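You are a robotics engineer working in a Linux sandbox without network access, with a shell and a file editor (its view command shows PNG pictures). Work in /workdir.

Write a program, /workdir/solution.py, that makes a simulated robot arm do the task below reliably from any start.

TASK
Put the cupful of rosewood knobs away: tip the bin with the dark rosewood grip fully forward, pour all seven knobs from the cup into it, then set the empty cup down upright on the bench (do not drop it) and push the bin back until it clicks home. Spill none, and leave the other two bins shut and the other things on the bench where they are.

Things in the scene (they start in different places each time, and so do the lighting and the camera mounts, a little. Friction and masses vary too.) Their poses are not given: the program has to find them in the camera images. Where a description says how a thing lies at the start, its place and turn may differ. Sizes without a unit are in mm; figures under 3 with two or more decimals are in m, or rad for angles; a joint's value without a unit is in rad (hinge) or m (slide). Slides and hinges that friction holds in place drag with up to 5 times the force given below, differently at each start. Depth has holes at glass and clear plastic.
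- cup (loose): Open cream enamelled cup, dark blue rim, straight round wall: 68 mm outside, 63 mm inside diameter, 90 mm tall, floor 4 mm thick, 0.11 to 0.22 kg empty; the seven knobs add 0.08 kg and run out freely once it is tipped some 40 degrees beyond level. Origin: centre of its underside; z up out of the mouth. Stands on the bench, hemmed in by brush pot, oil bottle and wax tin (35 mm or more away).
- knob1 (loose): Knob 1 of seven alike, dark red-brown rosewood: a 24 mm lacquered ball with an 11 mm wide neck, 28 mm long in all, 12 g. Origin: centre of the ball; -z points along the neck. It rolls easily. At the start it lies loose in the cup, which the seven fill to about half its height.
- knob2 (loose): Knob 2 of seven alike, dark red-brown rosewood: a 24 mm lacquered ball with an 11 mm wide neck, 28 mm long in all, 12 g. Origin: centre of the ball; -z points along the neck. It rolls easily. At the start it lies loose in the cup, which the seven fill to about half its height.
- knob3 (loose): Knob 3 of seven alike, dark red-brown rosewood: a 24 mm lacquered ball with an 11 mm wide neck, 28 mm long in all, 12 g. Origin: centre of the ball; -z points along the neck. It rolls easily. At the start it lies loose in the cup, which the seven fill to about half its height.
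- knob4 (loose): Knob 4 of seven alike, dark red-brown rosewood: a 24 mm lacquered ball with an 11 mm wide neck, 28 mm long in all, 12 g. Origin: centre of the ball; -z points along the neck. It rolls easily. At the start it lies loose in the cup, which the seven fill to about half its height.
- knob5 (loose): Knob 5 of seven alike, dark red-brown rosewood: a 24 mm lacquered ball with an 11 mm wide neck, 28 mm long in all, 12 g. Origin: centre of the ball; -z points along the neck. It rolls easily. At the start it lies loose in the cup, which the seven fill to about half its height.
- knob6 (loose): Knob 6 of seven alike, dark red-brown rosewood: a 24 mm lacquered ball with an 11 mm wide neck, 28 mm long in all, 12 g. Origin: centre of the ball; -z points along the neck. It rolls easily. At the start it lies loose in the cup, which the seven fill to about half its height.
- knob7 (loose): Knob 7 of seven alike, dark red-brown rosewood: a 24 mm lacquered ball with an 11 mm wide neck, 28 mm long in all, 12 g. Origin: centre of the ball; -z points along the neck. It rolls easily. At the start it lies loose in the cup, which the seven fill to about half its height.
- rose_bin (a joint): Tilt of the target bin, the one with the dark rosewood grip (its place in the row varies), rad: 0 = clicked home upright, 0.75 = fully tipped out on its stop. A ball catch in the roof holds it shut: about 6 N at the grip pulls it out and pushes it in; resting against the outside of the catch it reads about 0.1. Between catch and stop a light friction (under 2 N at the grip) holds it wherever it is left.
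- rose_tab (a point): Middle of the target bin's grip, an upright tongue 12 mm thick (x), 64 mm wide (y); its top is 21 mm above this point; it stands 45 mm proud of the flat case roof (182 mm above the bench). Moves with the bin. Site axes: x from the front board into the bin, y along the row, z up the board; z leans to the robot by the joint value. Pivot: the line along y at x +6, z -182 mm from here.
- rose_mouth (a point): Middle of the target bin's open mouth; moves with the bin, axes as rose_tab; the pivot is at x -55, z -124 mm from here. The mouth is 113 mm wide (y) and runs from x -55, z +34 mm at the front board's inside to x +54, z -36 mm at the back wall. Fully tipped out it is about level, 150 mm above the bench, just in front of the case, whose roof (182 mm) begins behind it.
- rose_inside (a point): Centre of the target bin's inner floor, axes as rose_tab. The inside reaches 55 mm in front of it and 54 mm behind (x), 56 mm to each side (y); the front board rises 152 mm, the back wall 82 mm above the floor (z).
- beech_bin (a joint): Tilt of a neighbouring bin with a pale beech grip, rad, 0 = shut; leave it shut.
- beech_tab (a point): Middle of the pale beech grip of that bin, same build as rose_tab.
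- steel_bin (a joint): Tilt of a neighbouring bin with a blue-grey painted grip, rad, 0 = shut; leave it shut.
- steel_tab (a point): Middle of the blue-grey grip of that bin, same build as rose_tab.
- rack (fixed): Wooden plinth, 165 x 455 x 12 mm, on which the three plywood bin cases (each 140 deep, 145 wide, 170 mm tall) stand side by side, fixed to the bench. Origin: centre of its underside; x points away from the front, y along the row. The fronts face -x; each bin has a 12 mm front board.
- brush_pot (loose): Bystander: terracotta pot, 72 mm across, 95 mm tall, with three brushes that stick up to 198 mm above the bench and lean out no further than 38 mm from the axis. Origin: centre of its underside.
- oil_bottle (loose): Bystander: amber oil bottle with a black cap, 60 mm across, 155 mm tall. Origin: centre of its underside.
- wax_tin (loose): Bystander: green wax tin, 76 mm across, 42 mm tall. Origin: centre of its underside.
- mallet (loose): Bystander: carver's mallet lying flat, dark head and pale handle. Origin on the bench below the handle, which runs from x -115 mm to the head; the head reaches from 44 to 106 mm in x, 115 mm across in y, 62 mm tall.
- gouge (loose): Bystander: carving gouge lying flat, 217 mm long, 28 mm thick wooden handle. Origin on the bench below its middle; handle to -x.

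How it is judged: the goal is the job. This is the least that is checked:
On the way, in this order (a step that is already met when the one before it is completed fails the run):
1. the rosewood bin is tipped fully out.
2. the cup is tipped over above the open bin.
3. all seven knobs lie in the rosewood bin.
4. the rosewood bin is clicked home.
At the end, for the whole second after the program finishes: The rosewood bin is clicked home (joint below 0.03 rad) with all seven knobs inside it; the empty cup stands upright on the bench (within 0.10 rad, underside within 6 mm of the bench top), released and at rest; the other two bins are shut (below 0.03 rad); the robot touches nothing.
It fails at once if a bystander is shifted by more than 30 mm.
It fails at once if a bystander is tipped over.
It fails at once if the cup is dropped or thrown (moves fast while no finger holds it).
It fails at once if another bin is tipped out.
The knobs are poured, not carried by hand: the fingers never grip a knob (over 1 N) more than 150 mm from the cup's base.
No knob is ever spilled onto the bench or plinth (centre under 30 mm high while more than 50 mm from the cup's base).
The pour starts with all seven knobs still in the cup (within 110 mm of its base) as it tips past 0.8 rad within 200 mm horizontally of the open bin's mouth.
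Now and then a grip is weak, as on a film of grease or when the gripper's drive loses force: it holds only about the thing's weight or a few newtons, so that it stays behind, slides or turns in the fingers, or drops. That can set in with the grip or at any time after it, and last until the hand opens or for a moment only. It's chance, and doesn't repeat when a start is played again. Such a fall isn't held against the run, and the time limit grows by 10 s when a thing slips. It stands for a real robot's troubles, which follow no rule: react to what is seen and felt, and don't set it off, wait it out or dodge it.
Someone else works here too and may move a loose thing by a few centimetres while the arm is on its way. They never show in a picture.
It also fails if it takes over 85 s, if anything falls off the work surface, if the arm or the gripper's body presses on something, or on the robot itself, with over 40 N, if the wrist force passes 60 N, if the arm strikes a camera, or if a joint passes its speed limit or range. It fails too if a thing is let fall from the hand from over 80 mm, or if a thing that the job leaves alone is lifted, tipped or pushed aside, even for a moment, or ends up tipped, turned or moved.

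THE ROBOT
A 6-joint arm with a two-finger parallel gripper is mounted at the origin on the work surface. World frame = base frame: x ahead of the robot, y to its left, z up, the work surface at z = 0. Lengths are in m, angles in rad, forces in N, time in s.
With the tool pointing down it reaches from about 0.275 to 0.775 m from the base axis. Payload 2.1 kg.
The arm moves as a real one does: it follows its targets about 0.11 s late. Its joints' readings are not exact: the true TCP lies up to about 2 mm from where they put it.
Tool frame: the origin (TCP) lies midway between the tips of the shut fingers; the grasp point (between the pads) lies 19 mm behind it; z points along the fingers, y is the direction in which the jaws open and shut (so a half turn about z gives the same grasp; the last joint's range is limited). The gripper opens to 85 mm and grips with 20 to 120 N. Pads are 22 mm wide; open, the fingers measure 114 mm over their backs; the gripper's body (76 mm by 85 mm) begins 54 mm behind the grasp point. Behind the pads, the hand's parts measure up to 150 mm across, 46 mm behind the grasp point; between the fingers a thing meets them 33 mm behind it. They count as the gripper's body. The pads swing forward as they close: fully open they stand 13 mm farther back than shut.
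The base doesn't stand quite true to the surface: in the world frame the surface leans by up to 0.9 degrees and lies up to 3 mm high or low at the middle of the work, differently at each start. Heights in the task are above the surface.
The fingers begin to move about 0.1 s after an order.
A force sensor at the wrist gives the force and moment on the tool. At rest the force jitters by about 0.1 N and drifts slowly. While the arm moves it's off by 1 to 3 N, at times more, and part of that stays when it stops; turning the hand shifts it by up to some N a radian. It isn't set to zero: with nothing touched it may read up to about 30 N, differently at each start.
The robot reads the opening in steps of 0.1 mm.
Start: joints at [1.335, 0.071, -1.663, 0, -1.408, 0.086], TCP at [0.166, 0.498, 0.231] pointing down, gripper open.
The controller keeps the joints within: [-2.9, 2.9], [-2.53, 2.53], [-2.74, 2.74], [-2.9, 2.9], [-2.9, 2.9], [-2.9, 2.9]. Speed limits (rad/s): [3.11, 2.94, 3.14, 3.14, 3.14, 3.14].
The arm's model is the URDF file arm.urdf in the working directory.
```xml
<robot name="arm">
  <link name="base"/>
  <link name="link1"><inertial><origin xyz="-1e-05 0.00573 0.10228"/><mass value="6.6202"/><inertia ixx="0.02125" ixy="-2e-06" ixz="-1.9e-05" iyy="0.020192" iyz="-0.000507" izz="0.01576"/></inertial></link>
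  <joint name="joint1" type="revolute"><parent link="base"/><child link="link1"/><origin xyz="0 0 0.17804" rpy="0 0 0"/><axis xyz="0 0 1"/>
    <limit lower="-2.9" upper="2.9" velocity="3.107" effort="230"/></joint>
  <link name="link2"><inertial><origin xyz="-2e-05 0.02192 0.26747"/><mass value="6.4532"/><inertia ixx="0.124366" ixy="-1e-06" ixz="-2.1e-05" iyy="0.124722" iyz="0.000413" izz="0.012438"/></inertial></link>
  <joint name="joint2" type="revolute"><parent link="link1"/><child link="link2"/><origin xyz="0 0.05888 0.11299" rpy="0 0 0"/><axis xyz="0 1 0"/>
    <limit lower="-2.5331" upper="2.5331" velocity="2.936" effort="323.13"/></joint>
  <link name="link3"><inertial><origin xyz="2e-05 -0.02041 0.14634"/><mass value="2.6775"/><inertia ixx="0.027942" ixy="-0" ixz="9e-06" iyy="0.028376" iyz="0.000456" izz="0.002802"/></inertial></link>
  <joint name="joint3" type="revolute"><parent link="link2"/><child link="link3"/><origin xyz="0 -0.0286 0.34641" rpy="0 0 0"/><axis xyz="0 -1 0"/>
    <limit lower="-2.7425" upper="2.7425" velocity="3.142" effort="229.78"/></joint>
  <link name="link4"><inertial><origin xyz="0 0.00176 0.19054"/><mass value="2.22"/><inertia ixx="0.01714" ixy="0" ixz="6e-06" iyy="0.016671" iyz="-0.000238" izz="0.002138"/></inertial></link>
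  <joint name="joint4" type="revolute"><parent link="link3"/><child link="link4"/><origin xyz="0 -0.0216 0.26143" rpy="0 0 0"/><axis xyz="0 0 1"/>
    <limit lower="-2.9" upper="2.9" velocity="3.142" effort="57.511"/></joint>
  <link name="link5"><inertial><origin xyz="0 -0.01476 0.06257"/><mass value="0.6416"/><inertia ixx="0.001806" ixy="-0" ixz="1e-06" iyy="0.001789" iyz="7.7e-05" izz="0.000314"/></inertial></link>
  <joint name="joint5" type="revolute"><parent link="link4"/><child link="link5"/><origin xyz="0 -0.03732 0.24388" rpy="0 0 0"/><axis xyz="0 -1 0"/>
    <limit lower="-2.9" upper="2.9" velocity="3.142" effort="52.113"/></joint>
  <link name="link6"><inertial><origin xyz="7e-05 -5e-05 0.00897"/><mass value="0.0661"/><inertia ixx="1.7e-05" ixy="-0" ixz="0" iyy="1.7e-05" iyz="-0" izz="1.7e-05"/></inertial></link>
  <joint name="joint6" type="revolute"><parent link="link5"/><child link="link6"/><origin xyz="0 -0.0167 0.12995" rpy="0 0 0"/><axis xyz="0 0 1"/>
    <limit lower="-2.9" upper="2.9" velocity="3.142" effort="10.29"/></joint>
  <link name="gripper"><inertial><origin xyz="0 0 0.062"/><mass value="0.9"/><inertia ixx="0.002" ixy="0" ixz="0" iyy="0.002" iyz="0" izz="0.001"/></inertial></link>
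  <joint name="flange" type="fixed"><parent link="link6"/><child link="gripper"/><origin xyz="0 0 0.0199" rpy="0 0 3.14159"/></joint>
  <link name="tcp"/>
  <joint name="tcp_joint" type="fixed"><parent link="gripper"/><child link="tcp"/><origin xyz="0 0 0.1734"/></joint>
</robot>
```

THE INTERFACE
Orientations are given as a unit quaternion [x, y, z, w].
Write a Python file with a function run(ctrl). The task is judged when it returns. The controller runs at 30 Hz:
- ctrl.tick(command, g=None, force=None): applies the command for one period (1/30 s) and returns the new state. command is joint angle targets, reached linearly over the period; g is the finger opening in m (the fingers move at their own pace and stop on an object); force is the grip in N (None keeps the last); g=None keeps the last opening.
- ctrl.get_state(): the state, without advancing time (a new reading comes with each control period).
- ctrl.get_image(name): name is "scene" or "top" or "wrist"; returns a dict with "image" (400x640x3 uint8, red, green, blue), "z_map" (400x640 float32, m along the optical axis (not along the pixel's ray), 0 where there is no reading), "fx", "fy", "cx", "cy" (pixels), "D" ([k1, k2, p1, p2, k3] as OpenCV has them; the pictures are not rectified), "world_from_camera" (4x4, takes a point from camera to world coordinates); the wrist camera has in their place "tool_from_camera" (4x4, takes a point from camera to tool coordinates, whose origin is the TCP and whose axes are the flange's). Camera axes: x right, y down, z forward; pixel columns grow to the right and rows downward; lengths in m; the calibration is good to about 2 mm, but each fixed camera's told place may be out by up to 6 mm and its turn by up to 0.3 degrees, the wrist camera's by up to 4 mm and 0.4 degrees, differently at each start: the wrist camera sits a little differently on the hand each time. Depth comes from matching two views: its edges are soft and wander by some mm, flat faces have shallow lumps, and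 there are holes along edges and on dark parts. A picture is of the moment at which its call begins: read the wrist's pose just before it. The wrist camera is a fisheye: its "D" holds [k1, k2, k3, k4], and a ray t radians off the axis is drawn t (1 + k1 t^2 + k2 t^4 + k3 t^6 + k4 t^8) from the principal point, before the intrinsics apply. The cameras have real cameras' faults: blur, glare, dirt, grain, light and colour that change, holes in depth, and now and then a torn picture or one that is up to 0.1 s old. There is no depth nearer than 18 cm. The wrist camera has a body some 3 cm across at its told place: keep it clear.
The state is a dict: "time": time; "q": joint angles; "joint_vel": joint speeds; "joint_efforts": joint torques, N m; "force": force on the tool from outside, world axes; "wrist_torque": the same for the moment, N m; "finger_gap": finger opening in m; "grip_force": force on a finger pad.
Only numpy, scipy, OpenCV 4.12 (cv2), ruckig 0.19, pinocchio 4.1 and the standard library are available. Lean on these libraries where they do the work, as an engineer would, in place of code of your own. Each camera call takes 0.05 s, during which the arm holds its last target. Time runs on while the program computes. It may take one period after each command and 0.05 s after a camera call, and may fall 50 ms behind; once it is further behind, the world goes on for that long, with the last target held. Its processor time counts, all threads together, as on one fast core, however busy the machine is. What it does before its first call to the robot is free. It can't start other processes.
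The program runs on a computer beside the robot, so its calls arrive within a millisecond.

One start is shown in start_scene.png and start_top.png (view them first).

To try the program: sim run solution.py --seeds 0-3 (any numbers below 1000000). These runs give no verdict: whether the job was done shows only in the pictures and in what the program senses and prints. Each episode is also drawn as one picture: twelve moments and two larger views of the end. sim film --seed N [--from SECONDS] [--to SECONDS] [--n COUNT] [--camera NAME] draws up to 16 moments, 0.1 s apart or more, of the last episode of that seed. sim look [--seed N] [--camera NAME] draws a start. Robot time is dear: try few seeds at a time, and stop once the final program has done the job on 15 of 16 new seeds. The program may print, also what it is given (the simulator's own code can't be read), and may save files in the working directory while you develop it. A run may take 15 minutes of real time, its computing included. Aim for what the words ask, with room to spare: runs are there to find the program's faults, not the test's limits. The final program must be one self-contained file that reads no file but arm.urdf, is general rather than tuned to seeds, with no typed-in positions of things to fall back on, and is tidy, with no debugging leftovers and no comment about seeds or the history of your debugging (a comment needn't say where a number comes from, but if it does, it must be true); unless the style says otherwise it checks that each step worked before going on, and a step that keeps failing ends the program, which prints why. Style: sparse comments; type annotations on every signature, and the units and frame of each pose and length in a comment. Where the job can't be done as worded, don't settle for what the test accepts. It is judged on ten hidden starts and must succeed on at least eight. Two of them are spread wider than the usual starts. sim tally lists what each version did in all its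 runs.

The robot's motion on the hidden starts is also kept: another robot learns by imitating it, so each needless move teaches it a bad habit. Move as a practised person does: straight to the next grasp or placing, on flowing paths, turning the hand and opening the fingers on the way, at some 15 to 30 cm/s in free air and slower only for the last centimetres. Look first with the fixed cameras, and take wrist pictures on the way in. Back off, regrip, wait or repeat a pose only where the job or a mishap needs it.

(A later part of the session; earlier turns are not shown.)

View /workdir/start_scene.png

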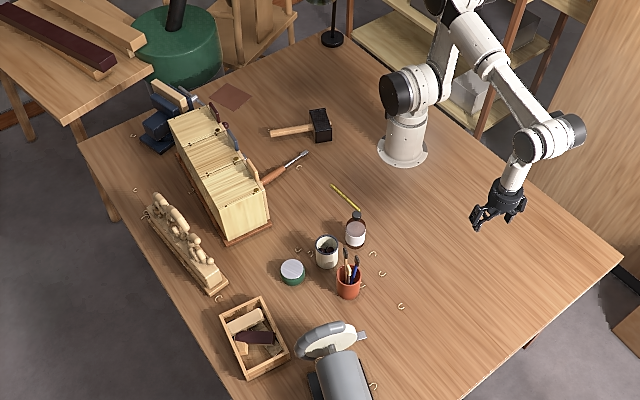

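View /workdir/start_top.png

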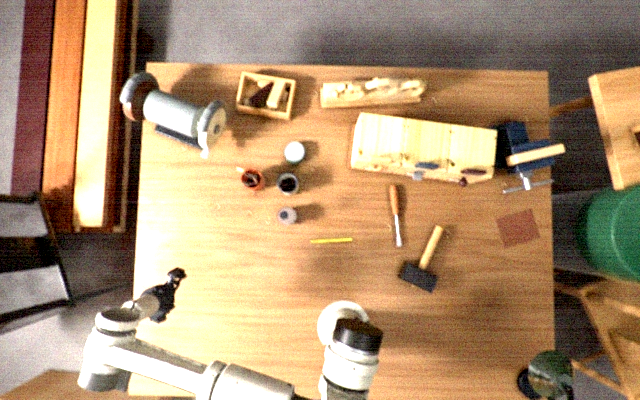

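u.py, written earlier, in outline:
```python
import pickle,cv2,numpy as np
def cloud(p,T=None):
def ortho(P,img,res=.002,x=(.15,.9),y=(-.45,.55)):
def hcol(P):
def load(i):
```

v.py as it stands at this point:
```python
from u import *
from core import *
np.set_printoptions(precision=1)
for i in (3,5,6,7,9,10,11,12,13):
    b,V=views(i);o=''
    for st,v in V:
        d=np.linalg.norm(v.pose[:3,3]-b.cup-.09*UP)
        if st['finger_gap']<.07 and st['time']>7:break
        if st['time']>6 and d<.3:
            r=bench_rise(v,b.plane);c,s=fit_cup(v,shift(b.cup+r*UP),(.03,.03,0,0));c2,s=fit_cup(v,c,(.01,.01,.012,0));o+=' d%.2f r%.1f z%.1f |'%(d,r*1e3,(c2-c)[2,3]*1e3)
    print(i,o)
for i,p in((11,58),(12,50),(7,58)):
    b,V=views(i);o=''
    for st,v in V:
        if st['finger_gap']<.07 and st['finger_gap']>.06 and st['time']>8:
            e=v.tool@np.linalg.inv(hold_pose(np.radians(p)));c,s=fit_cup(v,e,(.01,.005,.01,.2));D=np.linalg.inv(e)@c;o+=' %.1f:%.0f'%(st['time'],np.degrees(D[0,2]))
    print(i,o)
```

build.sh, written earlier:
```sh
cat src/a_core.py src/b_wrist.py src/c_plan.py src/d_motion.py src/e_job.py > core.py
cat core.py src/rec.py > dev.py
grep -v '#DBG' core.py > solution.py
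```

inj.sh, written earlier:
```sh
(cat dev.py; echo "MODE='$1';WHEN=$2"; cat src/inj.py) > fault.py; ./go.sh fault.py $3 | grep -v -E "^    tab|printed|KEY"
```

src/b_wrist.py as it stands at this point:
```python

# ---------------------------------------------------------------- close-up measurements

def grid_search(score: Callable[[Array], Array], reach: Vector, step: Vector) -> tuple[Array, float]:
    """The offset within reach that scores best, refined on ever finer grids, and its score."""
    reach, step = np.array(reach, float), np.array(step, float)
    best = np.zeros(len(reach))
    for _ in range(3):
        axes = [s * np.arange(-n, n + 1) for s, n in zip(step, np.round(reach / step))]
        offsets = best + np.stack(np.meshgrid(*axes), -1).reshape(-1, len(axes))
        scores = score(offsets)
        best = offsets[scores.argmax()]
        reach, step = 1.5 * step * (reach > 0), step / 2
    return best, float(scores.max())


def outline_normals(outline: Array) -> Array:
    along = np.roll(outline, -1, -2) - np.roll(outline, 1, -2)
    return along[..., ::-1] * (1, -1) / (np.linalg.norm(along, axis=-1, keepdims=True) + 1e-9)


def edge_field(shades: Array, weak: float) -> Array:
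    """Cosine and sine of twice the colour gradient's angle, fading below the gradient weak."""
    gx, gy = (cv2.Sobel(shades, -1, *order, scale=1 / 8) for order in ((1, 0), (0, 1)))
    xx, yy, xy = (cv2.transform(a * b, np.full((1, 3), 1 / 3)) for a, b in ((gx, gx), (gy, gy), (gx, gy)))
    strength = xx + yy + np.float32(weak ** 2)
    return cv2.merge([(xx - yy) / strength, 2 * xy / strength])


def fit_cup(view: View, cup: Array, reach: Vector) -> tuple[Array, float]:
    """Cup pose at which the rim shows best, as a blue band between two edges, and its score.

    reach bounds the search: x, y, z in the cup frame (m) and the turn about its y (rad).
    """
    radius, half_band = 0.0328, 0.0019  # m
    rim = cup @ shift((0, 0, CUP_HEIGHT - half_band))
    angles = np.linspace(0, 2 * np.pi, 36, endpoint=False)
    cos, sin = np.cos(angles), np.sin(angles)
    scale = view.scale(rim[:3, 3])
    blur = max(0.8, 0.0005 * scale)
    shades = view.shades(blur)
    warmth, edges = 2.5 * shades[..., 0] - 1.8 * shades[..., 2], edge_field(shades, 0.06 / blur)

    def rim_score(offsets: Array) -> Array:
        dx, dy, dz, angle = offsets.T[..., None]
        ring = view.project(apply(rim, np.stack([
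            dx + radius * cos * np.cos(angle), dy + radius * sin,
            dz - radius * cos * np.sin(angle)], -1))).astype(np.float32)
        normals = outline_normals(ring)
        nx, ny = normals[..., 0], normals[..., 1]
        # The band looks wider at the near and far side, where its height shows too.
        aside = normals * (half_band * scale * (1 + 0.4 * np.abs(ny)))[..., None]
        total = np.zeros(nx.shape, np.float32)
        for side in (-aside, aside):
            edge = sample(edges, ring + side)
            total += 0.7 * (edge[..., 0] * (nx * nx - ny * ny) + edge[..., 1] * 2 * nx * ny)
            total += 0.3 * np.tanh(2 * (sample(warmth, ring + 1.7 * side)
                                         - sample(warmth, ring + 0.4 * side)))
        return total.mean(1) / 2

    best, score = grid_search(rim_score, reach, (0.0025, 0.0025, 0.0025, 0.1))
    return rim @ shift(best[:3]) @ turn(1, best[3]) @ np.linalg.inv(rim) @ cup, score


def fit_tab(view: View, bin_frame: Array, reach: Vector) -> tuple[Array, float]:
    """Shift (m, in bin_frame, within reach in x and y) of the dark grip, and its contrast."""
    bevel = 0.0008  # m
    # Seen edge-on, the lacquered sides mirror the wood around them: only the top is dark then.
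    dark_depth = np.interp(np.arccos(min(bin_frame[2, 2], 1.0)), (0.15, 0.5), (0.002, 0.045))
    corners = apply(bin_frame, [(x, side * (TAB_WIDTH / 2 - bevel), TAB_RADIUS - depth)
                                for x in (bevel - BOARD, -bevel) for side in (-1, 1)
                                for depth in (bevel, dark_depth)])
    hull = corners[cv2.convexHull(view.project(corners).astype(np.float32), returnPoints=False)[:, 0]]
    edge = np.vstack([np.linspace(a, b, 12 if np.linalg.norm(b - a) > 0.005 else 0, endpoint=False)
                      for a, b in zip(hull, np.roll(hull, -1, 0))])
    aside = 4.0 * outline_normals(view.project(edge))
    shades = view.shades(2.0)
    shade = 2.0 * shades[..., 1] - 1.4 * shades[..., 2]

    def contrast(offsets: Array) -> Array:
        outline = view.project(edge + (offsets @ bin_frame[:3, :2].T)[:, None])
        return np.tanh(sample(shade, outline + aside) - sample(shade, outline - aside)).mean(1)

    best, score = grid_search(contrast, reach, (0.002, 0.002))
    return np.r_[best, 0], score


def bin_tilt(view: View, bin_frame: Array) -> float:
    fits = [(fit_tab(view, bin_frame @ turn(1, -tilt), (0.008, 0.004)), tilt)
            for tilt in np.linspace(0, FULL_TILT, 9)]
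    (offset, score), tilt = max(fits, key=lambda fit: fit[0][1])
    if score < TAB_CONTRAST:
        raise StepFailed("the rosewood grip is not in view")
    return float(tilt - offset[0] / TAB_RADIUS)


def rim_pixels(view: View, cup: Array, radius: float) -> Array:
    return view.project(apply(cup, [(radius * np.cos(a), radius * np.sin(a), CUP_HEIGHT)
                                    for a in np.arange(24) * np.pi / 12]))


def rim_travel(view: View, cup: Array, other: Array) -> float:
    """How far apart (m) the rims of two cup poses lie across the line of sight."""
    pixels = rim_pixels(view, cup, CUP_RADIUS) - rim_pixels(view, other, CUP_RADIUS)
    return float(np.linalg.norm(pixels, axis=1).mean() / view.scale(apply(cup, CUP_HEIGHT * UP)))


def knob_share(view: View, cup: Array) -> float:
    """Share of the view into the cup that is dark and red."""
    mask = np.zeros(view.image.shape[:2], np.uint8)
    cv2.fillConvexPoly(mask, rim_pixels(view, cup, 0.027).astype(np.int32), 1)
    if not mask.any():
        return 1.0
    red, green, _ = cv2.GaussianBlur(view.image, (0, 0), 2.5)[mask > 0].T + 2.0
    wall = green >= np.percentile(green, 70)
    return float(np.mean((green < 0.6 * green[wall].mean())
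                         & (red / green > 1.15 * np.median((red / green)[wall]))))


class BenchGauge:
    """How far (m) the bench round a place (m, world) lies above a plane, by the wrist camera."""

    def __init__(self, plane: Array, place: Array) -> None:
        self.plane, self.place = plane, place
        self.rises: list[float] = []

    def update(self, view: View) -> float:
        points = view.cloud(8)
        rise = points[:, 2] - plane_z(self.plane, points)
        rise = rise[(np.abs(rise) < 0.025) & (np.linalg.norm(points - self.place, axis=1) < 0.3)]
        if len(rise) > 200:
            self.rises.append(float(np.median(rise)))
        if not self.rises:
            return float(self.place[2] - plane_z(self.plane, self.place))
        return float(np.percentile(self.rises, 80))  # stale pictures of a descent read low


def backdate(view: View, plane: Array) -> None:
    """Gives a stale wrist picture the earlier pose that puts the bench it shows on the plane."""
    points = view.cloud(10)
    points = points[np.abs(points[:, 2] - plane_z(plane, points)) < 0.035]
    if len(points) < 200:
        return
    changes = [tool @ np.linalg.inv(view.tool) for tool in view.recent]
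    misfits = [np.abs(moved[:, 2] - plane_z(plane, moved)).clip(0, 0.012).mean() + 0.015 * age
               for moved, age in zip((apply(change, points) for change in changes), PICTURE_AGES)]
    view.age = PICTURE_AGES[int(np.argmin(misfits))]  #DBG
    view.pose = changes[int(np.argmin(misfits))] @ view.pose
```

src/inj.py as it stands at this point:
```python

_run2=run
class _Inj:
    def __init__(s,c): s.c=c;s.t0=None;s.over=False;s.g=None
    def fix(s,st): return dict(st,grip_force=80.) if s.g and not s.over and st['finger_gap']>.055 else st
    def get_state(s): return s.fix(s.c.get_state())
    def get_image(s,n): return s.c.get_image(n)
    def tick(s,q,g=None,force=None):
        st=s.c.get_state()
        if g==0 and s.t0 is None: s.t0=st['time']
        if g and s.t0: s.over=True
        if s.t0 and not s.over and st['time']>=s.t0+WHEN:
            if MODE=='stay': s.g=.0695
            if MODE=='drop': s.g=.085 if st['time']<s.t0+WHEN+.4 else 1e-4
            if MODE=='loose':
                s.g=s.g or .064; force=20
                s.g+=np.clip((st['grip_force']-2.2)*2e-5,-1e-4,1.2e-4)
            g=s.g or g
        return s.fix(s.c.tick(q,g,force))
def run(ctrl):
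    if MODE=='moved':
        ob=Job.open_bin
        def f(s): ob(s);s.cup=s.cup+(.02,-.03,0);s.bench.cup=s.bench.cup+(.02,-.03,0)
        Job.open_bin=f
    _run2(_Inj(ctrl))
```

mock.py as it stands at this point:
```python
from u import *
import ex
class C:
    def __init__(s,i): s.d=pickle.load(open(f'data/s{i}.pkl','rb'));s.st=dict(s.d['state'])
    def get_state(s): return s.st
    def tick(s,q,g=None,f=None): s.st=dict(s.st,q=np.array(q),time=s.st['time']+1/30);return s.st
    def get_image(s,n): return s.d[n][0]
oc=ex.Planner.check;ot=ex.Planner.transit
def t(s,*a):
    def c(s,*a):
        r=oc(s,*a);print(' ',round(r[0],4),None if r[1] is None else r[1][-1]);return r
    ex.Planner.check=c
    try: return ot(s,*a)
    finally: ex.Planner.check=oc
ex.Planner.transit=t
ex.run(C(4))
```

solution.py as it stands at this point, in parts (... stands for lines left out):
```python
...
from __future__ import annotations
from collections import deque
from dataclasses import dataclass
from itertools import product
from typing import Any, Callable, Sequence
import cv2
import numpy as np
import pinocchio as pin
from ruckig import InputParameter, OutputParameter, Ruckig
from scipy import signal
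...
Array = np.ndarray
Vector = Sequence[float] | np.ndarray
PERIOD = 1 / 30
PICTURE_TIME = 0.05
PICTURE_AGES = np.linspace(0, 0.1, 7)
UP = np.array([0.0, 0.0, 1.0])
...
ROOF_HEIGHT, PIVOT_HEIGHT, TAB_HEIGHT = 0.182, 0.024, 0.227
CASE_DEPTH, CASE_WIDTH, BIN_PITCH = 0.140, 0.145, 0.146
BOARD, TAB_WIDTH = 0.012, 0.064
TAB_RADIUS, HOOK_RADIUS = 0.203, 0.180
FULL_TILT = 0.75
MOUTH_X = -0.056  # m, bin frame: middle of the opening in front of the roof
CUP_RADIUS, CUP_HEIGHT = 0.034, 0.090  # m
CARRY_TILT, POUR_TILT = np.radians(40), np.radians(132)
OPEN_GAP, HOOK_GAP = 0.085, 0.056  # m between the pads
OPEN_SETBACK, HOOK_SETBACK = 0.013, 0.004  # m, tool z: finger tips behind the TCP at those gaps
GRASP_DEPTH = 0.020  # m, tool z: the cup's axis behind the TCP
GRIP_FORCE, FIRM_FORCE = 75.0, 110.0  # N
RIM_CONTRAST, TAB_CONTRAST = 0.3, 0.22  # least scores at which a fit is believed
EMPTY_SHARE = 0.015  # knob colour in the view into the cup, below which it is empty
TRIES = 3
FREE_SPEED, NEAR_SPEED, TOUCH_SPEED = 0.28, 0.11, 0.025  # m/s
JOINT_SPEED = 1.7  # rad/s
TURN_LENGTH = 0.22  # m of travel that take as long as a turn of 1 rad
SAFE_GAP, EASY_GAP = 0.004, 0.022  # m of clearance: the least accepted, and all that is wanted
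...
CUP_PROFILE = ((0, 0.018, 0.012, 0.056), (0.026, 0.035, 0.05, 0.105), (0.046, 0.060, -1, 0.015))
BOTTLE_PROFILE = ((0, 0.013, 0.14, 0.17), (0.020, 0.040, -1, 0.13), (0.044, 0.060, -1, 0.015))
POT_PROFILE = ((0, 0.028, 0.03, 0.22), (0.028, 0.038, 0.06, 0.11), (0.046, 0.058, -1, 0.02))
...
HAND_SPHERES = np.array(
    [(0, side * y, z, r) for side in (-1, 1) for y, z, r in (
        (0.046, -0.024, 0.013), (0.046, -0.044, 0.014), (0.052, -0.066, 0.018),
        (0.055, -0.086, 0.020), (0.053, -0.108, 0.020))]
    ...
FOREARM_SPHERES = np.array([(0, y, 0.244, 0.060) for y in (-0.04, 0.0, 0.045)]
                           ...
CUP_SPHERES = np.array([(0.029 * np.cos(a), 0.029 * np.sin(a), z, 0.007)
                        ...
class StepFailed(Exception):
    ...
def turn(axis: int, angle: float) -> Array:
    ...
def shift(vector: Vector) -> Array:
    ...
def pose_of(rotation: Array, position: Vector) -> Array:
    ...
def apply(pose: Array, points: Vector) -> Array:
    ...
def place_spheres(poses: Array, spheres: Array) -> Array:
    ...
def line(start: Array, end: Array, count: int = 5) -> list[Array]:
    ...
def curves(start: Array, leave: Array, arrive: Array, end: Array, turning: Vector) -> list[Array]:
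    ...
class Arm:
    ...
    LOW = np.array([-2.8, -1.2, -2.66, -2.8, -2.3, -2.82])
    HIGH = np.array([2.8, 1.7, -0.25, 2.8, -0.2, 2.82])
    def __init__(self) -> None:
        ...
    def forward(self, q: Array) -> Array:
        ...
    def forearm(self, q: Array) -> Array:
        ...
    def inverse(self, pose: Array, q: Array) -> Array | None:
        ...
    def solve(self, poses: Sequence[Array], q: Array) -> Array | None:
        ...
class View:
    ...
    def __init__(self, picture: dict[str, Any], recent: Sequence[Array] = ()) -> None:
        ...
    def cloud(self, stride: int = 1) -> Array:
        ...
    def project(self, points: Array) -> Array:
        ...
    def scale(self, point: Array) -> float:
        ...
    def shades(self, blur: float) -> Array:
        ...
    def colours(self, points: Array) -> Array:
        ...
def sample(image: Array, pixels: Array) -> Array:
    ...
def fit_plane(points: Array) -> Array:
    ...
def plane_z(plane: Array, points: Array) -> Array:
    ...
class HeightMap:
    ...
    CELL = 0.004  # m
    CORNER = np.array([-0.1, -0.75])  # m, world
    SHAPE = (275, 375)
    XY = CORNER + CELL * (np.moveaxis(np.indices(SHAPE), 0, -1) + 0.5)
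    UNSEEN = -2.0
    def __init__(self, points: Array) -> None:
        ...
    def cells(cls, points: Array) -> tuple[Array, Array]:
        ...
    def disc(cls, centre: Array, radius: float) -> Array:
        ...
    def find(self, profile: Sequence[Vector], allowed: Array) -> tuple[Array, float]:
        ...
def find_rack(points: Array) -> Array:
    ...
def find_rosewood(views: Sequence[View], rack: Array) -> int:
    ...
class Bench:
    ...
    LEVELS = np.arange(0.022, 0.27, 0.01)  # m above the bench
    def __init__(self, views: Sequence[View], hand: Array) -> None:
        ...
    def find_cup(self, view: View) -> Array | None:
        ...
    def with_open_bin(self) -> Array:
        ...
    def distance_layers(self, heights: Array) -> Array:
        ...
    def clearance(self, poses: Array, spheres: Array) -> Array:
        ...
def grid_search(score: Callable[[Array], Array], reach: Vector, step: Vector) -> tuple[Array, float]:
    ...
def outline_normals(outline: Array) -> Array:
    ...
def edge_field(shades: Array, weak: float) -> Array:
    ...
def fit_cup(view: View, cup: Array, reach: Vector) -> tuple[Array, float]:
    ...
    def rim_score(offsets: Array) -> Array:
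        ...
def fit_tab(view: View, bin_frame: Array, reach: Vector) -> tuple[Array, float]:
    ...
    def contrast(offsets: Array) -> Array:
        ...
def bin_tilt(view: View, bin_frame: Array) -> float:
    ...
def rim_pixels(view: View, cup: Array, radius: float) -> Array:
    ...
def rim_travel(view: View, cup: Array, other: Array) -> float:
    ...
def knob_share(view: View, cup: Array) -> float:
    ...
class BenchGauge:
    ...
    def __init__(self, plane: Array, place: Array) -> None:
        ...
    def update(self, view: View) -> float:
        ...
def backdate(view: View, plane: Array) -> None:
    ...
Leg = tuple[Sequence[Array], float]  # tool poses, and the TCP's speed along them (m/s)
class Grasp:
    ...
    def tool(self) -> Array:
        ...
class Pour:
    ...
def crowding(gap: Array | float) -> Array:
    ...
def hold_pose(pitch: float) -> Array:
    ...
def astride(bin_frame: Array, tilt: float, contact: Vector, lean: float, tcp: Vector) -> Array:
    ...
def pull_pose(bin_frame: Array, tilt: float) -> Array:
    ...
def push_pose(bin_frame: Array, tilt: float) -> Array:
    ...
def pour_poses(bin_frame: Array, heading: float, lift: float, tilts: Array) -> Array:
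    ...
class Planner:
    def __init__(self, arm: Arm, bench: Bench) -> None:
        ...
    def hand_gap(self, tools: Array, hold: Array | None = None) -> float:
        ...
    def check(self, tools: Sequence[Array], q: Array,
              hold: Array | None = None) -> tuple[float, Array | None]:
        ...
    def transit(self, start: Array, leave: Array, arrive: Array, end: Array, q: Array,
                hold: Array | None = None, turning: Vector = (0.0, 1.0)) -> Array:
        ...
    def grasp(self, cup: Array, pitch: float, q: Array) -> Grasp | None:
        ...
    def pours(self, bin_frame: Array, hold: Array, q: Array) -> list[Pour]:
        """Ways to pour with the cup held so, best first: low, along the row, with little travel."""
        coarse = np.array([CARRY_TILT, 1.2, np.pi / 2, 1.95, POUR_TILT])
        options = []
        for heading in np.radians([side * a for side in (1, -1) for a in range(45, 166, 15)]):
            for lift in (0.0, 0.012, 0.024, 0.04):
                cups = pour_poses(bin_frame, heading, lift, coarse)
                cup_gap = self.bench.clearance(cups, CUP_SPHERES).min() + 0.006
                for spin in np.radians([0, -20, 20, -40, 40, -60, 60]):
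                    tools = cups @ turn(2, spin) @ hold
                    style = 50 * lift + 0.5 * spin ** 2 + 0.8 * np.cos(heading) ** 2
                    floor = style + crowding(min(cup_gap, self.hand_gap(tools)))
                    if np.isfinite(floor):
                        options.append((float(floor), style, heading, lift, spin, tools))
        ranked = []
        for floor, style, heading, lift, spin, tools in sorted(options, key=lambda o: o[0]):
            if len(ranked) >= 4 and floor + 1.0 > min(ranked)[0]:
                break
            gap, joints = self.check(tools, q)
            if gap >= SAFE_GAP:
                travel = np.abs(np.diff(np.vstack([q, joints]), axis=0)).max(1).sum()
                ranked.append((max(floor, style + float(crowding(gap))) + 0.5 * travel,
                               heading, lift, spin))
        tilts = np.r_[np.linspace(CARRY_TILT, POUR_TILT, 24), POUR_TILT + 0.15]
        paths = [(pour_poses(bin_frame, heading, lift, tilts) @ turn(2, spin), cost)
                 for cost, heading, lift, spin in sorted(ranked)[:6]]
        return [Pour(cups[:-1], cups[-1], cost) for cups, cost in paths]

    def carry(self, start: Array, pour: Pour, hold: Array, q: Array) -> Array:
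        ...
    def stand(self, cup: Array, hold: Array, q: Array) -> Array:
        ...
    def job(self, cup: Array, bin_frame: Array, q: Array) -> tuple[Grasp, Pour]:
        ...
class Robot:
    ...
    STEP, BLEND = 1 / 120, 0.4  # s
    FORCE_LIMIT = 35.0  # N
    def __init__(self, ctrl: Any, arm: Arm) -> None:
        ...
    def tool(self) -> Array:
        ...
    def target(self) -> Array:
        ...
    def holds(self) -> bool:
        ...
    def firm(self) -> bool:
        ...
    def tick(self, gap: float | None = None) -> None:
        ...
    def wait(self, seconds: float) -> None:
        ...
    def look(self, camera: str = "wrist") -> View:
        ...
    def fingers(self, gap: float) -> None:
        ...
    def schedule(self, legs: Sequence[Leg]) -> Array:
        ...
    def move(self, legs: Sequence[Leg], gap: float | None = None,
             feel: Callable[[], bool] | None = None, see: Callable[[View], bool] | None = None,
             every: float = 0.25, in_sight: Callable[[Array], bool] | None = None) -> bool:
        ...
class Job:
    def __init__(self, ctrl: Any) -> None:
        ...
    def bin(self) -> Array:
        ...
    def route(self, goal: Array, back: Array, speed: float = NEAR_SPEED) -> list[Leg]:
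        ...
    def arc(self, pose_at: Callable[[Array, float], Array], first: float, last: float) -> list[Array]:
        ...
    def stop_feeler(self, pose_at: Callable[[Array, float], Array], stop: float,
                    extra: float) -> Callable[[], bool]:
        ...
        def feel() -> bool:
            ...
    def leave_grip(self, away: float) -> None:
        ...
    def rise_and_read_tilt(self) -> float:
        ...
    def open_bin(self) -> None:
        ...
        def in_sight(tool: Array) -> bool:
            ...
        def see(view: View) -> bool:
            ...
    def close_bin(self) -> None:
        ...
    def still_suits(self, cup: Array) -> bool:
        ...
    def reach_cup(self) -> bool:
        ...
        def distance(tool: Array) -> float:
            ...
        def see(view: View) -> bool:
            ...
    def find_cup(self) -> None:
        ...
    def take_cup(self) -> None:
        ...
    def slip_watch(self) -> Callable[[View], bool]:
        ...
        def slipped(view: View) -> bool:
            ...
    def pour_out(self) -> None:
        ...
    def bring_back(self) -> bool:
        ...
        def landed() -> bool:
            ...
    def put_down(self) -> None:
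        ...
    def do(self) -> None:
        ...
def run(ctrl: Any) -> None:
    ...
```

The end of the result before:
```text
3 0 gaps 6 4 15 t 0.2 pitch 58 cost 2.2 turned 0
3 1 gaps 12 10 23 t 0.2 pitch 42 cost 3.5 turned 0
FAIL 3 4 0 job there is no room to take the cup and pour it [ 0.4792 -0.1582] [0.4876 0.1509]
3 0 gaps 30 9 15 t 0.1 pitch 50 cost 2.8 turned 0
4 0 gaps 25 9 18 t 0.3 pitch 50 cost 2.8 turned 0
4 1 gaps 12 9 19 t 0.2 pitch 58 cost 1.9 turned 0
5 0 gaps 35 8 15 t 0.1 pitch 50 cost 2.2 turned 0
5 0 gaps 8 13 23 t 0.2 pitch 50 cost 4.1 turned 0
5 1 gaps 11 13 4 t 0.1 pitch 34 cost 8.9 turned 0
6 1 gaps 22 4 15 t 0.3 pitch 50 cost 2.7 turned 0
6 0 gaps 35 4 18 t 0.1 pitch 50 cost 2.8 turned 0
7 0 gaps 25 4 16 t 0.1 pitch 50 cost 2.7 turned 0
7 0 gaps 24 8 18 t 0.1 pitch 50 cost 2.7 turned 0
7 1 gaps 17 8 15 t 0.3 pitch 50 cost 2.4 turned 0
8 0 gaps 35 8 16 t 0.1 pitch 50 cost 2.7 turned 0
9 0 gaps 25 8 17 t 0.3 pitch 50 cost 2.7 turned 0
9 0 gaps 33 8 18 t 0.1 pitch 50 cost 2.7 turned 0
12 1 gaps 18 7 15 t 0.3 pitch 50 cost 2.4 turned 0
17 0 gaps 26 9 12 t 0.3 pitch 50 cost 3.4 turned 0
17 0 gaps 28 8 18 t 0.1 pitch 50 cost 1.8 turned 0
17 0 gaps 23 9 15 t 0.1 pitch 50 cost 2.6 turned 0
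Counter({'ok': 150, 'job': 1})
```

```bash
cd /workdir; python3 - <<'E'
s=open('src/c_plan.py').read()
s=s.replace("self.bench.clearance(cups, CUP_SPHERES).min() + 0.006","self.bench.clearance(shift(0.004 * UP) @ cups, CUP_SPHERES).min()").replace("[CARRY_TILT, 1.2, np.pi / 2,","[CARRY_TILT, 1.0, 1.3, np.pi / 2,")
open('src/c_plan.py','w').write(s)
E
sh build.sh; OPENBLAS_NUM_THREADS=1 python3 stress.py; sh inj.sh stay 0 14; sed -n '/- the job/,$p' solution.py; awk 'length>104' solution.py
```

```text
3 0 gaps 6 4 15 t 0.2 pitch 58 cost 2.2 turned 0
FAIL 3 4 0 job there is no room to take the cup and pour it [ 0.4792 -0.1582] [0.4876 0.1509]
4 1 gaps 12 9 19 t 0.3 pitch 58 cost 1.9 turned 0
5 0 gaps 8 13 23 t 0.2 pitch 50 cost 4.1 turned 0
5 1 gaps 11 13 4 t 0.1 pitch 34 cost 8.9 turned 0
Counter({'ok': 150, 'job': 1})
seed 14: ran (28.57 s, 0.43 s of it while the program computed)
  peaks (forces smoothed over 0.04 s; joint_speed as a share of its limit): {'wrist_N': 22.83, 'joint_speed': 0.46}
    open True 5.5333 [-1.7 -0.  -2. ]
    plan pitch 58.0 yaw 138.0 costs -0.1 1.2
      cup 0.263 [-2.5 -0.6] 0.65 0.03 [2.3]
      cup 0.195 [ 0.  -6.9] 0.69 0.0 [1.5]
      cup 0.128 [2.5 0. ] 0.68 0.0 [1.1]
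      cup 0.075 [ 1.9 -8.1] 0.79 0.02 [0.8]
      cup 0.042 [ 1.9 -8.1] 0.82 0.02 [0.8]
      cup 0.011 [ 1.9 -6.9] 0.81 0.02 [0.8]
    grip 8.8583 0.06943999999999999 80.0 [ 1.2  0.6 -1.3] 0.8
    SLIP 9.375 (6.4, 0.73) [-0.01  -0.    -0.009 -0.     0.1   -0.   ] 80.0
    SLIP 9.7583 (14.1, 0.53) [ 0.008  0.    -0.028  0.    -0.05   0.   ] 80.0
    down True False 10.75 [-0.1 -0.1 -5.4] maxslip 14.1 minscore 0.53
    released [-0.9 -0. ] 0.68 0.189
      cup 0.033 [0.  0.6] 0.72 0.0 [0.7]
      cup 0.029 [0.  0.6] 0.78 0.0 [0.6]
      cup 0.004 [0. 0.] 0.79 0.07 [-5.1]
    grip 12.2167 0.06481999999999999 121.2 [ 0.6 -0.6 -0.6] 0.8
    share 17.4 0.0
    down False True 21.2333 [ 0.5 -0.1  2.3] maxslip 14.1 minscore 0.53
    released [-1.9  2.6] 0.82 0.0
    close True 26.3167 [ 0.3 -0.  -0.3]
    tilt -0.002
    Done: the cup is empty and standing, and the bin is shut.
seed 14 drawn, picture: /workdir/pics/film_35_14.png
1 run
# ---------------------------------------------------------------- the job

class Job:
    def __init__(self, ctrl: Any) -> None:
        arm = Arm()
        self.robot = robot = Robot(ctrl, arm)
        self.parked = robot.tool
        self.bench = Bench([robot.look("top"), robot.look("top")], self.parked[:3, 3])
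        self.planner = Planner(arm, self.bench)
        self.cup = self.bench.cup  # m, world: where the cup stands
        self.grasp: Grasp | None = None
        self.pour: Pour | None = None
        self.hold = np.eye(4)  # pose of the tool in the cup frame
        self.seen = np.eye(4)  # pose of the held cup in the tool frame, as the wrist camera has it
        self.unseen = 0  # pictures in a row that do not show the held cup's rim
        self.way_out: list[Leg] = []
        self.tipped = self.empty = False

    @property
    def bin(self) -> Array:
        return shift(self.bench.bin_error) @ self.bench.bin

    def route(self, goal: Array, back: Array, speed: float = NEAR_SPEED) -> list[Leg]:
        """Out of the last place, across, and straight in to goal from back (m, world) away."""
        legs, self.way_out = self.way_out, []
        start = legs[-1][0][-1] if legs else self.robot.target
        entry = shift(back) @ goal
        handle = min(0.09, 0.35 * np.linalg.norm(entry[:3, 3] - start[:3, 3]))
        leave = start[:3, 3] - legs[-1][0][-2][:3, 3] if legs else UP
        across = self.planner.transit(start, 0.7 * handle * leave / np.linalg.norm(leave),
                                      handle * back / np.linalg.norm(back), entry, self.robot.q)
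        return [*legs, (across, FREE_SPEED), (line(entry, goal), speed)]

    def arc(self, pose_at: Callable[[Array, float], Array], first: float, last: float) -> list[Array]:
        return [pose_at(self.bin, tilt) for tilt in np.linspace(first, last, 13)[1:]]

    def stop_feeler(self, pose_at: Callable[[Array, float], Array], stop: float,
                    extra: float) -> Callable[[], bool]:
        """True once the pad meets extra N more than the hinge's drag, near the tilt stop."""
        robot, drags = self.robot, [0.0]
        tilts = np.arange(-0.1, 0.9, 0.005)
        places = np.array([pose_at(self.bin, tilt)[:3, 3] for tilt in tilts])

        def feel() -> bool:
            off_arc = np.linalg.norm(places + robot.steer - robot.tool[:3, 3], axis=1)
            tilt, load = tilts[off_arc.argmin()], 2 * robot.state["grip_force"]
            if off_arc.min() < 0.01 and 0.25 < tilt < 0.6:
                drags.append(load)
            return bool(abs(tilt - stop) < 0.045 and load > np.median(drags) + extra)

        return feel

    def leave_grip(self, away: float) -> None:
        """Notes the way out: away (m, bin frame x) from the grip and up."""
        start = self.robot.target
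        free = shift(away * self.bin[:3, 0] + 0.012 * UP) @ start
        self.way_out = [(line(start, free), NEAR_SPEED), (line(free, shift(0.035 * UP) @ free), 0.18)]

    def rise_and_read_tilt(self) -> float:
        legs, self.way_out = self.way_out, []
        self.robot.move(legs)
        return bin_tilt(self.robot.look(), self.bin)

    def open_bin(self) -> None:
        robot, tilt = self.robot, 0.0
        gauge = BenchGauge(self.bench.plane, self.bin[:3, 3] - PIVOT_HEIGHT * UP)
        offsets: list[Array] = []

        def in_sight(tool: Array) -> bool:
            away = tool[:3, 3] - hook[:3, 3]
            return bool(away[2] > 0.012 and np.linalg.norm(away) < 0.25)

        def see(view: View) -> bool:
            robot.steer[2] = gauge.update(view)
            if np.linalg.norm(view.tool[:2, 3] - hook[:2, 3]) < 0.03:
                backdate(view, self.bench.plane + robot.steer * UP)
                offset, score = fit_tab(view, shift(robot.steer * UP) @ self.bin, (0.02, 0.02))
                if score > TAB_CONTRAST:
                    offsets.append(self.bin[:2, :3] @ offset)
                    robot.steer[:2] = np.median(offsets[-3:], 0) if len(offsets) > 2 else offsets[-1]
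            return False

        for attempt in range(TRIES):
            hook = pull_pose(self.bin, tilt - 0.11)
            loose, near_stop = min(tilt + 0.06, 0.68), max(tilt - 0.05, 0.69)
            stopped = not robot.move(
                [*self.route(hook, 0.055 * UP), (self.arc(pull_pose, tilt - 0.11, loose), 0.06),
                 (self.arc(pull_pose, loose, near_stop), 0.13),
                 (self.arc(pull_pose, near_stop, FULL_TILT + 0.05), TOUCH_SPEED)],
                HOOK_GAP, self.stop_feeler(pull_pose, FULL_TILT, 5.0),
                see if attempt == 0 else None, 0.16, in_sight)
            self.bench.bin_error = self.bench.cup_error = self.bench.bin_error + robot.steer
            self.cup = self.bench.cup + self.bench.cup_error
            self.leave_grip(0.012)
            if stopped:
                return
            tilt = self.rise_and_read_tilt()
            if tilt > FULL_TILT - 0.015:
                return
        raise StepFailed("the rosewood bin does not tip out to its stop")

    def close_bin(self) -> None:
        tilt = FULL_TILT
        for _ in range(TRIES):
            start, at_catch = push_pose(self.bin, tilt + 0.09), min(tilt, 0.09)
            stopped = not self.robot.move(
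                [*self.route(start, -0.055 * start[:3, 2]),
                 (self.arc(push_pose, tilt + 0.09, at_catch), 0.12),
                 (self.arc(push_pose, at_catch, -0.05), TOUCH_SPEED)],
                OPEN_GAP, self.stop_feeler(push_pose, 0.0, 11.0))
            felt = ((push_pose(self.bin, 0.0) - self.robot.tool)[:3, 3] @ self.bin[:3, 0]) / TAB_RADIUS
            self.leave_grip(-0.015)
            tilt = self.rise_and_read_tilt()
            if tilt < 0.012 or (stopped and tilt < 0.05 and min(tilt, felt) < 0.022):
                return
        raise StepFailed("the rosewood bin does not click home")

    def still_suits(self, cup: Array) -> bool:
        """Whether the planned grasp keeps its room with the cup at cup (m, world)."""
        if self.grasp is None:
            return False
        tools = np.array([shift(s * self.grasp.back) @ self.grasp.tool for s in (1, 0.5, 0)])
        gap = self.planner.check(shift(cup - self.grasp.cup[:3, 3]) @ tools, self.grasp.q)[0]
        return bool(gap >= np.clip(self.grasp.gap - 0.005, SAFE_GAP / 2, 0.010))

    def reach_cup(self) -> bool:
        """Brings the open fingers round the cup; False if it has to be approached anew."""
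        robot = self.robot
        if self.still_suits(self.cup):
            self.grasp.cup[:3, 3] = self.cup
        else:
            self.grasp, self.pour = self.planner.job(self.cup, self.bin, robot.q)
        grasp = self.grasp
        sightings: list[Array] = []
        gauge, misses = BenchGauge(self.bench.plane, self.cup), 0

        def distance(tool: Array) -> float:
            return float(np.linalg.norm(tool[:3, 3] - grasp.tool[:3, 3] - robot.steer))

        def see(view: View) -> bool:
            nonlocal misses
            plane = self.bench.plane + gauge.update(view) * UP
            backdate(view, plane)
            self.cup = np.r_[self.cup[:2], plane_z(plane, self.cup)]
            cup, score = fit_cup(view, shift(self.cup), (0.07, 0.07, 0, 0))
            near = distance(view.tool) < 0.11
            misses = misses + near if score < RIM_CONTRAST else 0
            if score < RIM_CONTRAST:
                return misses > (1 if sightings else 0)
            sightings.append(cup[:3, 3])
            jumped = np.linalg.norm(sightings[-1] - self.cup) > (0.009 if near else 0.02)
            if jumped and near:
                return True
            if not jumped or (len(sightings) > 1 and np.linalg.norm(sightings[-1] - sightings[-2]) < 0.007):
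                self.cup = sightings[-1]
                if np.linalg.norm(self.cup - self.bench.cup - self.bench.bin_error) < 0.016:
                    self.bench.cup_error = self.cup - self.bench.cup
            if not self.still_suits(self.cup):
                return True
            robot.steer = self.cup - grasp.cup[:3, 3]
            return False

        away = np.linalg.inv(grasp.tool) @ robot.target
        if np.linalg.norm(away[:3, 3]) < 0.09 and abs(away[1, 3]) < 0.005 and away[1, 1] > 0.99:
            legs, self.way_out = [(line(robot.target, grasp.tool), NEAR_SPEED)], []
        else:
            legs = self.route(grasp.tool, grasp.back)
        arrived = robot.move(legs, OPEN_GAP, see=see, every=0.2,
                             in_sight=lambda tool: distance(tool) < 0.28)
        if arrived and sightings:
            return True
        self.find_cup()
        return False

    def find_cup(self) -> None:
        """Looks for the standing cup, with the wrist camera and then with the fixed ones."""
        robot = self.robot
        robot.wait(0.15)
        cup, score = fit_cup(robot.look(), shift(self.cup), (0.09, 0.09, 0, 0))
        if score > RIM_CONTRAST:
            self.cup = cup[:3, 3]
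            return
        for clear_view in (False, True):
            if clear_view:
                robot.move(self.route(shift(0.05 * UP) @ self.parked, 0.02 * UP, FREE_SPEED))
            for camera in ("top", "scene"):
                place = self.bench.find_cup(robot.look(camera))
                if place is not None:
                    self.cup = place
                    return
        raise StepFailed("the cup does not stand anywhere on the bench")

    def take_cup(self) -> None:
        robot = self.robot
        for _ in range(2 * TRIES):
            if not self.reach_cup():
                continue
            robot.fingers(0.0)
            view = robot.look()
            self.hold = self.grasp.hold
            cup, score = fit_cup(view, view.tool @ np.linalg.inv(self.hold), (0.012, 0.007, 0.01, 0))
            self.seen = np.linalg.inv(view.tool) @ cup
            if robot.gripping and robot.firm() and score > RIM_CONTRAST:
                return
            robot.fingers(OPEN_GAP)
            self.find_cup()
        raise StepFailed("the cup cannot be gripped")

    def slip_watch(self) -> Callable[[View], bool]:
        """Keeps the hold up to date; True once the cup has moved too far in the fingers to go on."""
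        planned = self.seen

        def slipped(view: View) -> bool:
            cup, score = fit_cup(view, view.tool @ self.seen, (0.01, 0, 0.01, 0.2))
            if score < 1.5 * RIM_CONTRAST:
                far_cup, far_score = fit_cup(view, view.tool @ self.seen, (0.03, 0, 0.03, 0.9))
                if far_score > max(score, RIM_CONTRAST) + 0.08:
                    cup, score = far_cup, far_score
            self.unseen = self.unseen + 1 if score < RIM_CONTRAST else 0
            if self.unseen:
                return False
            if rim_travel(view, cup, view.tool @ self.seen) > 0.002:
                self.hold = self.hold @ self.seen @ np.linalg.inv(cup) @ view.tool
                self.seen = np.linalg.inv(view.tool) @ cup
            if rim_travel(view, cup, view.tool @ planned) < 0.0055:
                return False
            self.robot.squeeze = FIRM_FORCE
            return True

        return slipped

    def pour_out(self) -> None:
        """Carries the cup over and empties it, breaking off if it slips."""
        robot = self.robot
        start = robot.target
        lifted = shift(0.03 * UP) @ start
        tipping = list(self.pour.cups @ self.hold)
        legs = [(line(start, lifted), 0.08),
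                (self.planner.carry(lifted, self.pour, self.hold, robot.q), FREE_SPEED),
                (tipping[1:9], 0.21), (tipping[9:], 0.12)]
        slipped = self.slip_watch()
        finished = robot.move(
            legs, see=lambda view: slipped(view) or self.unseen > 1 or not robot.firm(),
            every=0.35, in_sight=lambda tool: tool[2, 3] > start[2, 3] + 0.009)
        self.tipped |= bool((robot.tool @ np.linalg.inv(self.hold))[2, 2] < 0)
        if not finished:
            return
        for look in range(6):
            view = robot.look()
            if slipped(view) or not robot.holds():
                return
            if not self.unseen and knob_share(view, view.tool @ self.seen) < EMPTY_SHARE:
                self.empty = True
                return
            further = line(robot.target, self.pour.steeper @ self.hold)
            if look == 1 and self.planner.check(further, robot.q)[0] > SAFE_GAP:
                robot.move([(further, 0.12)])
            else:
                robot.wait(0.2)

    def bring_back(self) -> bool:
        """Rights the cup over the bin and lowers it on to its place; False if it slips on the way."""
        robot, cups = self.robot, self.pour.cups
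        start, legs = robot.target, []
        cup = start @ np.linalg.inv(self.hold)
        over_bin = np.linalg.norm(apply(cup, CUP_HEIGHT * UP) - apply(cups[12], CUP_HEIGHT * UP)) < 0.08
        righting = [pose @ self.hold for pose in cups[::-1] if pose[2, 2] > cup[2, 2] + 0.02]
        if over_bin and righting:
            start, legs = righting[-1], [(righting, FREE_SPEED)]
        goal = self.planner.stand(self.grasp.cup, self.hold, robot.q)
        near, above = shift(0.008 * UP) @ goal, shift(0.03 * UP) @ goal
        way = above[:3, 3] - start[:3, 3]
        if np.linalg.norm(way[:2]) > 0.01 or way[2] < 0:
            legs.append((self.planner.transit(start, way * (0.3, 0.3, 0), -0.7 * min(way[2], 0) * UP,
                                              above, robot.q, self.hold, (0.0, 0.85)), FREE_SPEED))
            start = above
        if start[2, 3] > near[2, 3]:
            legs.append((line(start, near), NEAR_SPEED))
            start = near
        legs.append((line(start, shift(-0.005 * UP) @ goal), TOUCH_SPEED))
        loads: list[float] = []
        touched = False

        def landed() -> bool:
            nonlocal touched
            height = robot.tool[2, 3] - goal[2, 3]
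            if height < 0.025:
                loads.append(robot.state["force"][2])
                touched = bool(loads[-1] > np.median(loads[-10:]) + (2.0 if height < 0.004 else 4.5))
            return touched

        finished = robot.move(legs, feel=landed, see=self.slip_watch(), every=0.45,
                              in_sight=lambda tool: tool[2, 3] > goal[2, 3] + 0.02)
        return finished or touched

    def put_down(self) -> None:
        robot = self.robot
        self.grasp.cup[:3, 3] = self.cup
        for attempt in range(3 * TRIES):
            if attempt or not self.empty:
                robot.wait(0.13)
                self.slip_watch()(robot.look())
            cup = robot.tool @ np.linalg.inv(self.hold)
            standing = cup[2, 3] < self.cup[2] + 0.003 and cup[2, 2] > 0.99
            if standing or not robot.holds() or self.bring_back():
                break
        else:
            raise StepFailed("the cup keeps slipping in the fingers")
        robot.q = np.array(robot.state["q"])
        robot.fingers(OPEN_GAP)
        view = robot.look()
        cup, score = fit_cup(view, self.grasp.cup, (0.02, 0.02, 0, 0))
        if score > RIM_CONTRAST:
            self.cup = cup[:3, 3]
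            self.empty = self.tipped and knob_share(view, cup) < EMPTY_SHARE
            self.way_out = [(line(robot.target, shift(self.grasp.back) @ robot.target), 0.16)]
        else:
            self.find_cup()

    def do(self) -> None:
        self.open_bin()
        for _ in range(TRIES + 1):
            self.take_cup()
            self.pour_out()
            self.put_down()
            if self.empty:
                self.close_bin()
                return
        raise StepFailed("the cup could not be emptied")


def run(ctrl: Any) -> None:
    try:
        Job(ctrl).do()
        print("Done: the cup is empty and standing, and the bin is shut.")
    except StepFailed as reason:
        print(f"Stopped: {reason}.")
    xx, yy, xy = (cv2.transform(a * b, np.full((1, 3), 1 / 3)) for a, b in ((gx, gx), (gy, gy), (gx, gy)))
            if not jumped or (len(sightings) > 1 and np.linalg.norm(sightings[-1] - sightings[-2]) < 0.007):
```

```bash
cd /workdir; python3 - <<'E'
s=open('src/e_job.py').read()
s=s.replace("self.tipped = self.empty = False","self.empty = False")
a=s.index("        self.tipped |=");b=s.index("            further = line")
s=s[:a]+'''        if not finished and (robot.tool @ np.linalg.inv(self.hold))[2, 2] > -0.4:
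            return
        for look in range(6):
            view = robot.look()
            loose = slipped(view) or not finished
            self.empty = not self.unseen and knob_share(view, view.tool @ self.seen) < EMPTY_SHARE
            if self.empty or loose or not robot.holds():
                return
'''+s[b:]
s=s.replace("self.empty = self.tipped and knob_share(view, cup) < EMPTY_SHARE","self.empty = self.empty and knob_share(view, cup) < 3 * EMPTY_SHARE")
s=s.replace('''            if not jumped or (len(sightings) > 1 and np.linalg.norm(sightings[-1] - sightings[-2]) < 0.007):
''','''            confirmed = len(sightings) > 1 and np.linalg.norm(sightings[-1] - sightings[-2]) < 0.007
            if confirmed or not jumped:
''')
s=s.replace("            self.robot.squeeze = FIRM_FORCE\n",'            print("The cup has slipped in the fingers.")\n            self.robot.squeeze = FIRM_FORCE\n')
s=s.replace("        robot.wait(0.15)\n",'        print("Looking for the cup again.")\n        robot.wait(0.15)\n')
s=s.replace('''    def pour_out(self)''','''    def pour_out(self)''')
open('src/e_job.py','w').write(s)
s=open('src/b_wrist.py').read()
s=s.replace("1 / 3)) for a, b in","1 / 3))\n                  for a, b in").replace("strength])\n\n\ndef fit_cup","strength])\n\n\ndef fit_cup").replace("\n                                         - sample(warmth","\n                                        - sample(warmth")
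open('src/b_wrist.py','w').write(s)
s=open('src/inj.py').read()
s=s.replace("            if MODE=='stay'","            if MODE=='pivot': force=22\n            if MODE=='stay'")
s=s.replace("    _run2(_Inj","""    if MODE=='pivot':
        G=globals();G['GRASP_DEPTH']=.0125;pd=Job.put_down
        def h(s): pd(s);G['GRASP_DEPTH']=.02;s.grasp.hold=hold_pose(np.arccos(-s.grasp.hold[2,2]))
        Job.put_down=h;Robot.firm=lambda s:True
    _run2(_Inj""")
open('src/inj.py','w').write(s)
E
sh build.sh; sh inj.sh pivot 0 11 | grep -v "  cup 0"; cat > v.py <<'E'
from u import *
import core
from core import *
fr=core.find_rosewood
def f(views,rack):
    k=fr(views,rack);print([np.median(np.vstack([v.colours(apply(rack,[(-.7*BOARD,s*BIN_PITCH+y,TAB_RADIUS-.003) for y in np.linspace(-.022,.022,12)])) for v in views]),0).astype(int).tolist() for s in(-1,0,1)],k,end=' ');return k
core.find_rosewood=f
of=HeightMap.find
def g(s,p,a): r=of(s,p,a);print(round(r[1],2),end=' ');return r
HeightMap.find=g
for i in range(19):
    V=[View(p[2]) for p in load(i)[1][:2]];b=Bench(V,np.array([.166,.498,.231]))
    for v in [V[0]]+([View(pickle.load(open(f'data/s{i}.pkl','rb'))['scene'][0])] if i<8 else []):
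        c=b.find_cup(v);print(None if c is None else ((c-b.cup)[:2]*1e3).round(),end=' ')
    print()
E
python3 v.py
```

```text
seed 11: ran (25.12 s, 0.33 s of it while the program computed)
  peaks (forces smoothed over 0.04 s; joint_speed as a share of its limit): {'wrist_N': 22.09, 'joint_speed': 0.41}
    open True 5.4083 [-1.6  0.  -1.8]
    plan pitch 58.0 yaw 126.0 costs -0.2 1.3
    grip 8.85 0.06776 24.8 [ 2.5  0.  -3.1] 0.8
    SLIP 14.35 (6.7, 0.75) [ 0.017 -0.     0.003 -0.    -0.3   -0.   ] 24.513760861591436
    The cup has slipped in the fingers.
    down False True 17.8833 [ 0.4 -0.1  3.5] maxslip 6.7 minscore 0.66
    released [-2.3  5.3] 0.73 0.0
    close True 22.9 [ 0.6 -0.1 -0.1]
    tilt -0.007
    Done: the cup is empty and standing, and the bin is shut.
seed 11 drawn, picture: /workdir/pics/film_36_11.png
1 run
[[255, 255, 199], [125, 72, 63], [120, 123, 146]] 0 0.93 0.67 0.52 0.66 [-0. -1.] 0.67 [-17.  -4.] 
[[137, 130, 139], [255, 254, 231], [166, 109, 96]] 1 0.95 0.56 0.35 0.53 [1. 1.] 0.69 [ -3. -15.] 
[[251, 220, 144], [88, 86, 91], [97, 45, 34]] 1 0.96 0.62 0.44 0.59 [-0. -0.] 0.79 [-12.  -0.] 
[[91, 39, 23], [255, 248, 181], [113, 101, 113]] -1 0.99 0.54 0.33 0.54 [-0.  0.] 0.23 None 
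[[73, 68, 71], [92, 43, 28], [255, 234, 156]] 0 0.92 0.65 0.41 0.65 [-1. -1.] 0.62 [-7. -5.] 
[[124, 79, 82], [136, 136, 172], [255, 254, 234]] -1 0.95 0.65 0.44 0.66 [-0.  0.] 0.67 [ -6. -13.] 
[[120, 69, 49], [125, 115, 128], [255, 255, 204]] -1 0.92 0.63 0.36 0.61 [ 0. -1.] 0.64 [ 0. -4.] 
[[88, 82, 92], [104, 51, 38], [255, 255, 185]] 0 0.97 0.58 0.28 0.58 [-0. -0.] 0.7 [-14.   1.] 
[[252, 222, 155], [106, 54, 37], [99, 95, 103]] 0 0.92 0.61 0.4 0.62 [-0.  0.] 
[[170, 114, 90], [171, 167, 174], [255, 255, 238]] -1 0.95 0.69 0.47 0.68 [-0.  0.] 
[[255, 255, 198], [110, 107, 124], [128, 78, 67]] 1 0.94 0.57 0.42 0.59 [-2.  1.] 
[[255, 255, 255], [235, 233, 235], [226, 187, 165]] 1 0.96 0.68 0.37 0.65 [-1.  1.] 
[[78, 69, 77], [93, 38, 25], [255, 236, 181]] 0 0.98 0.63 0.43 0.62 [ 0. -1.] 
[[235, 184, 129], [75, 36, 28], [86, 87, 93]] 0 0.98 0.38 0.28 0.39 [-0.  0.] 
[[103, 96, 108], [255, 240, 188], [114, 64, 50]] 1 0.9 0.6 0.45 0.6 [ 0. -0.] 
[[253, 229, 161], [82, 37, 22], [85, 86, 97]] 0 0.9 0.6 0.33 0.59 [-0. -0.] 
[[106, 97, 99], [126, 63, 43], [255, 249, 202]] 0 0.91 0.72 0.53 0.69 [-0. -0.] 
[[255, 255, 211], [118, 122, 143], [142, 87, 78]] 1 0.96 0.68 0.46 0.71 [-0. -1.] 
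[[174, 172, 194], [178, 114, 100], [255, 255, 240]] 0 0.95 0.62 0.42 0.56 [-0.  0.]
```

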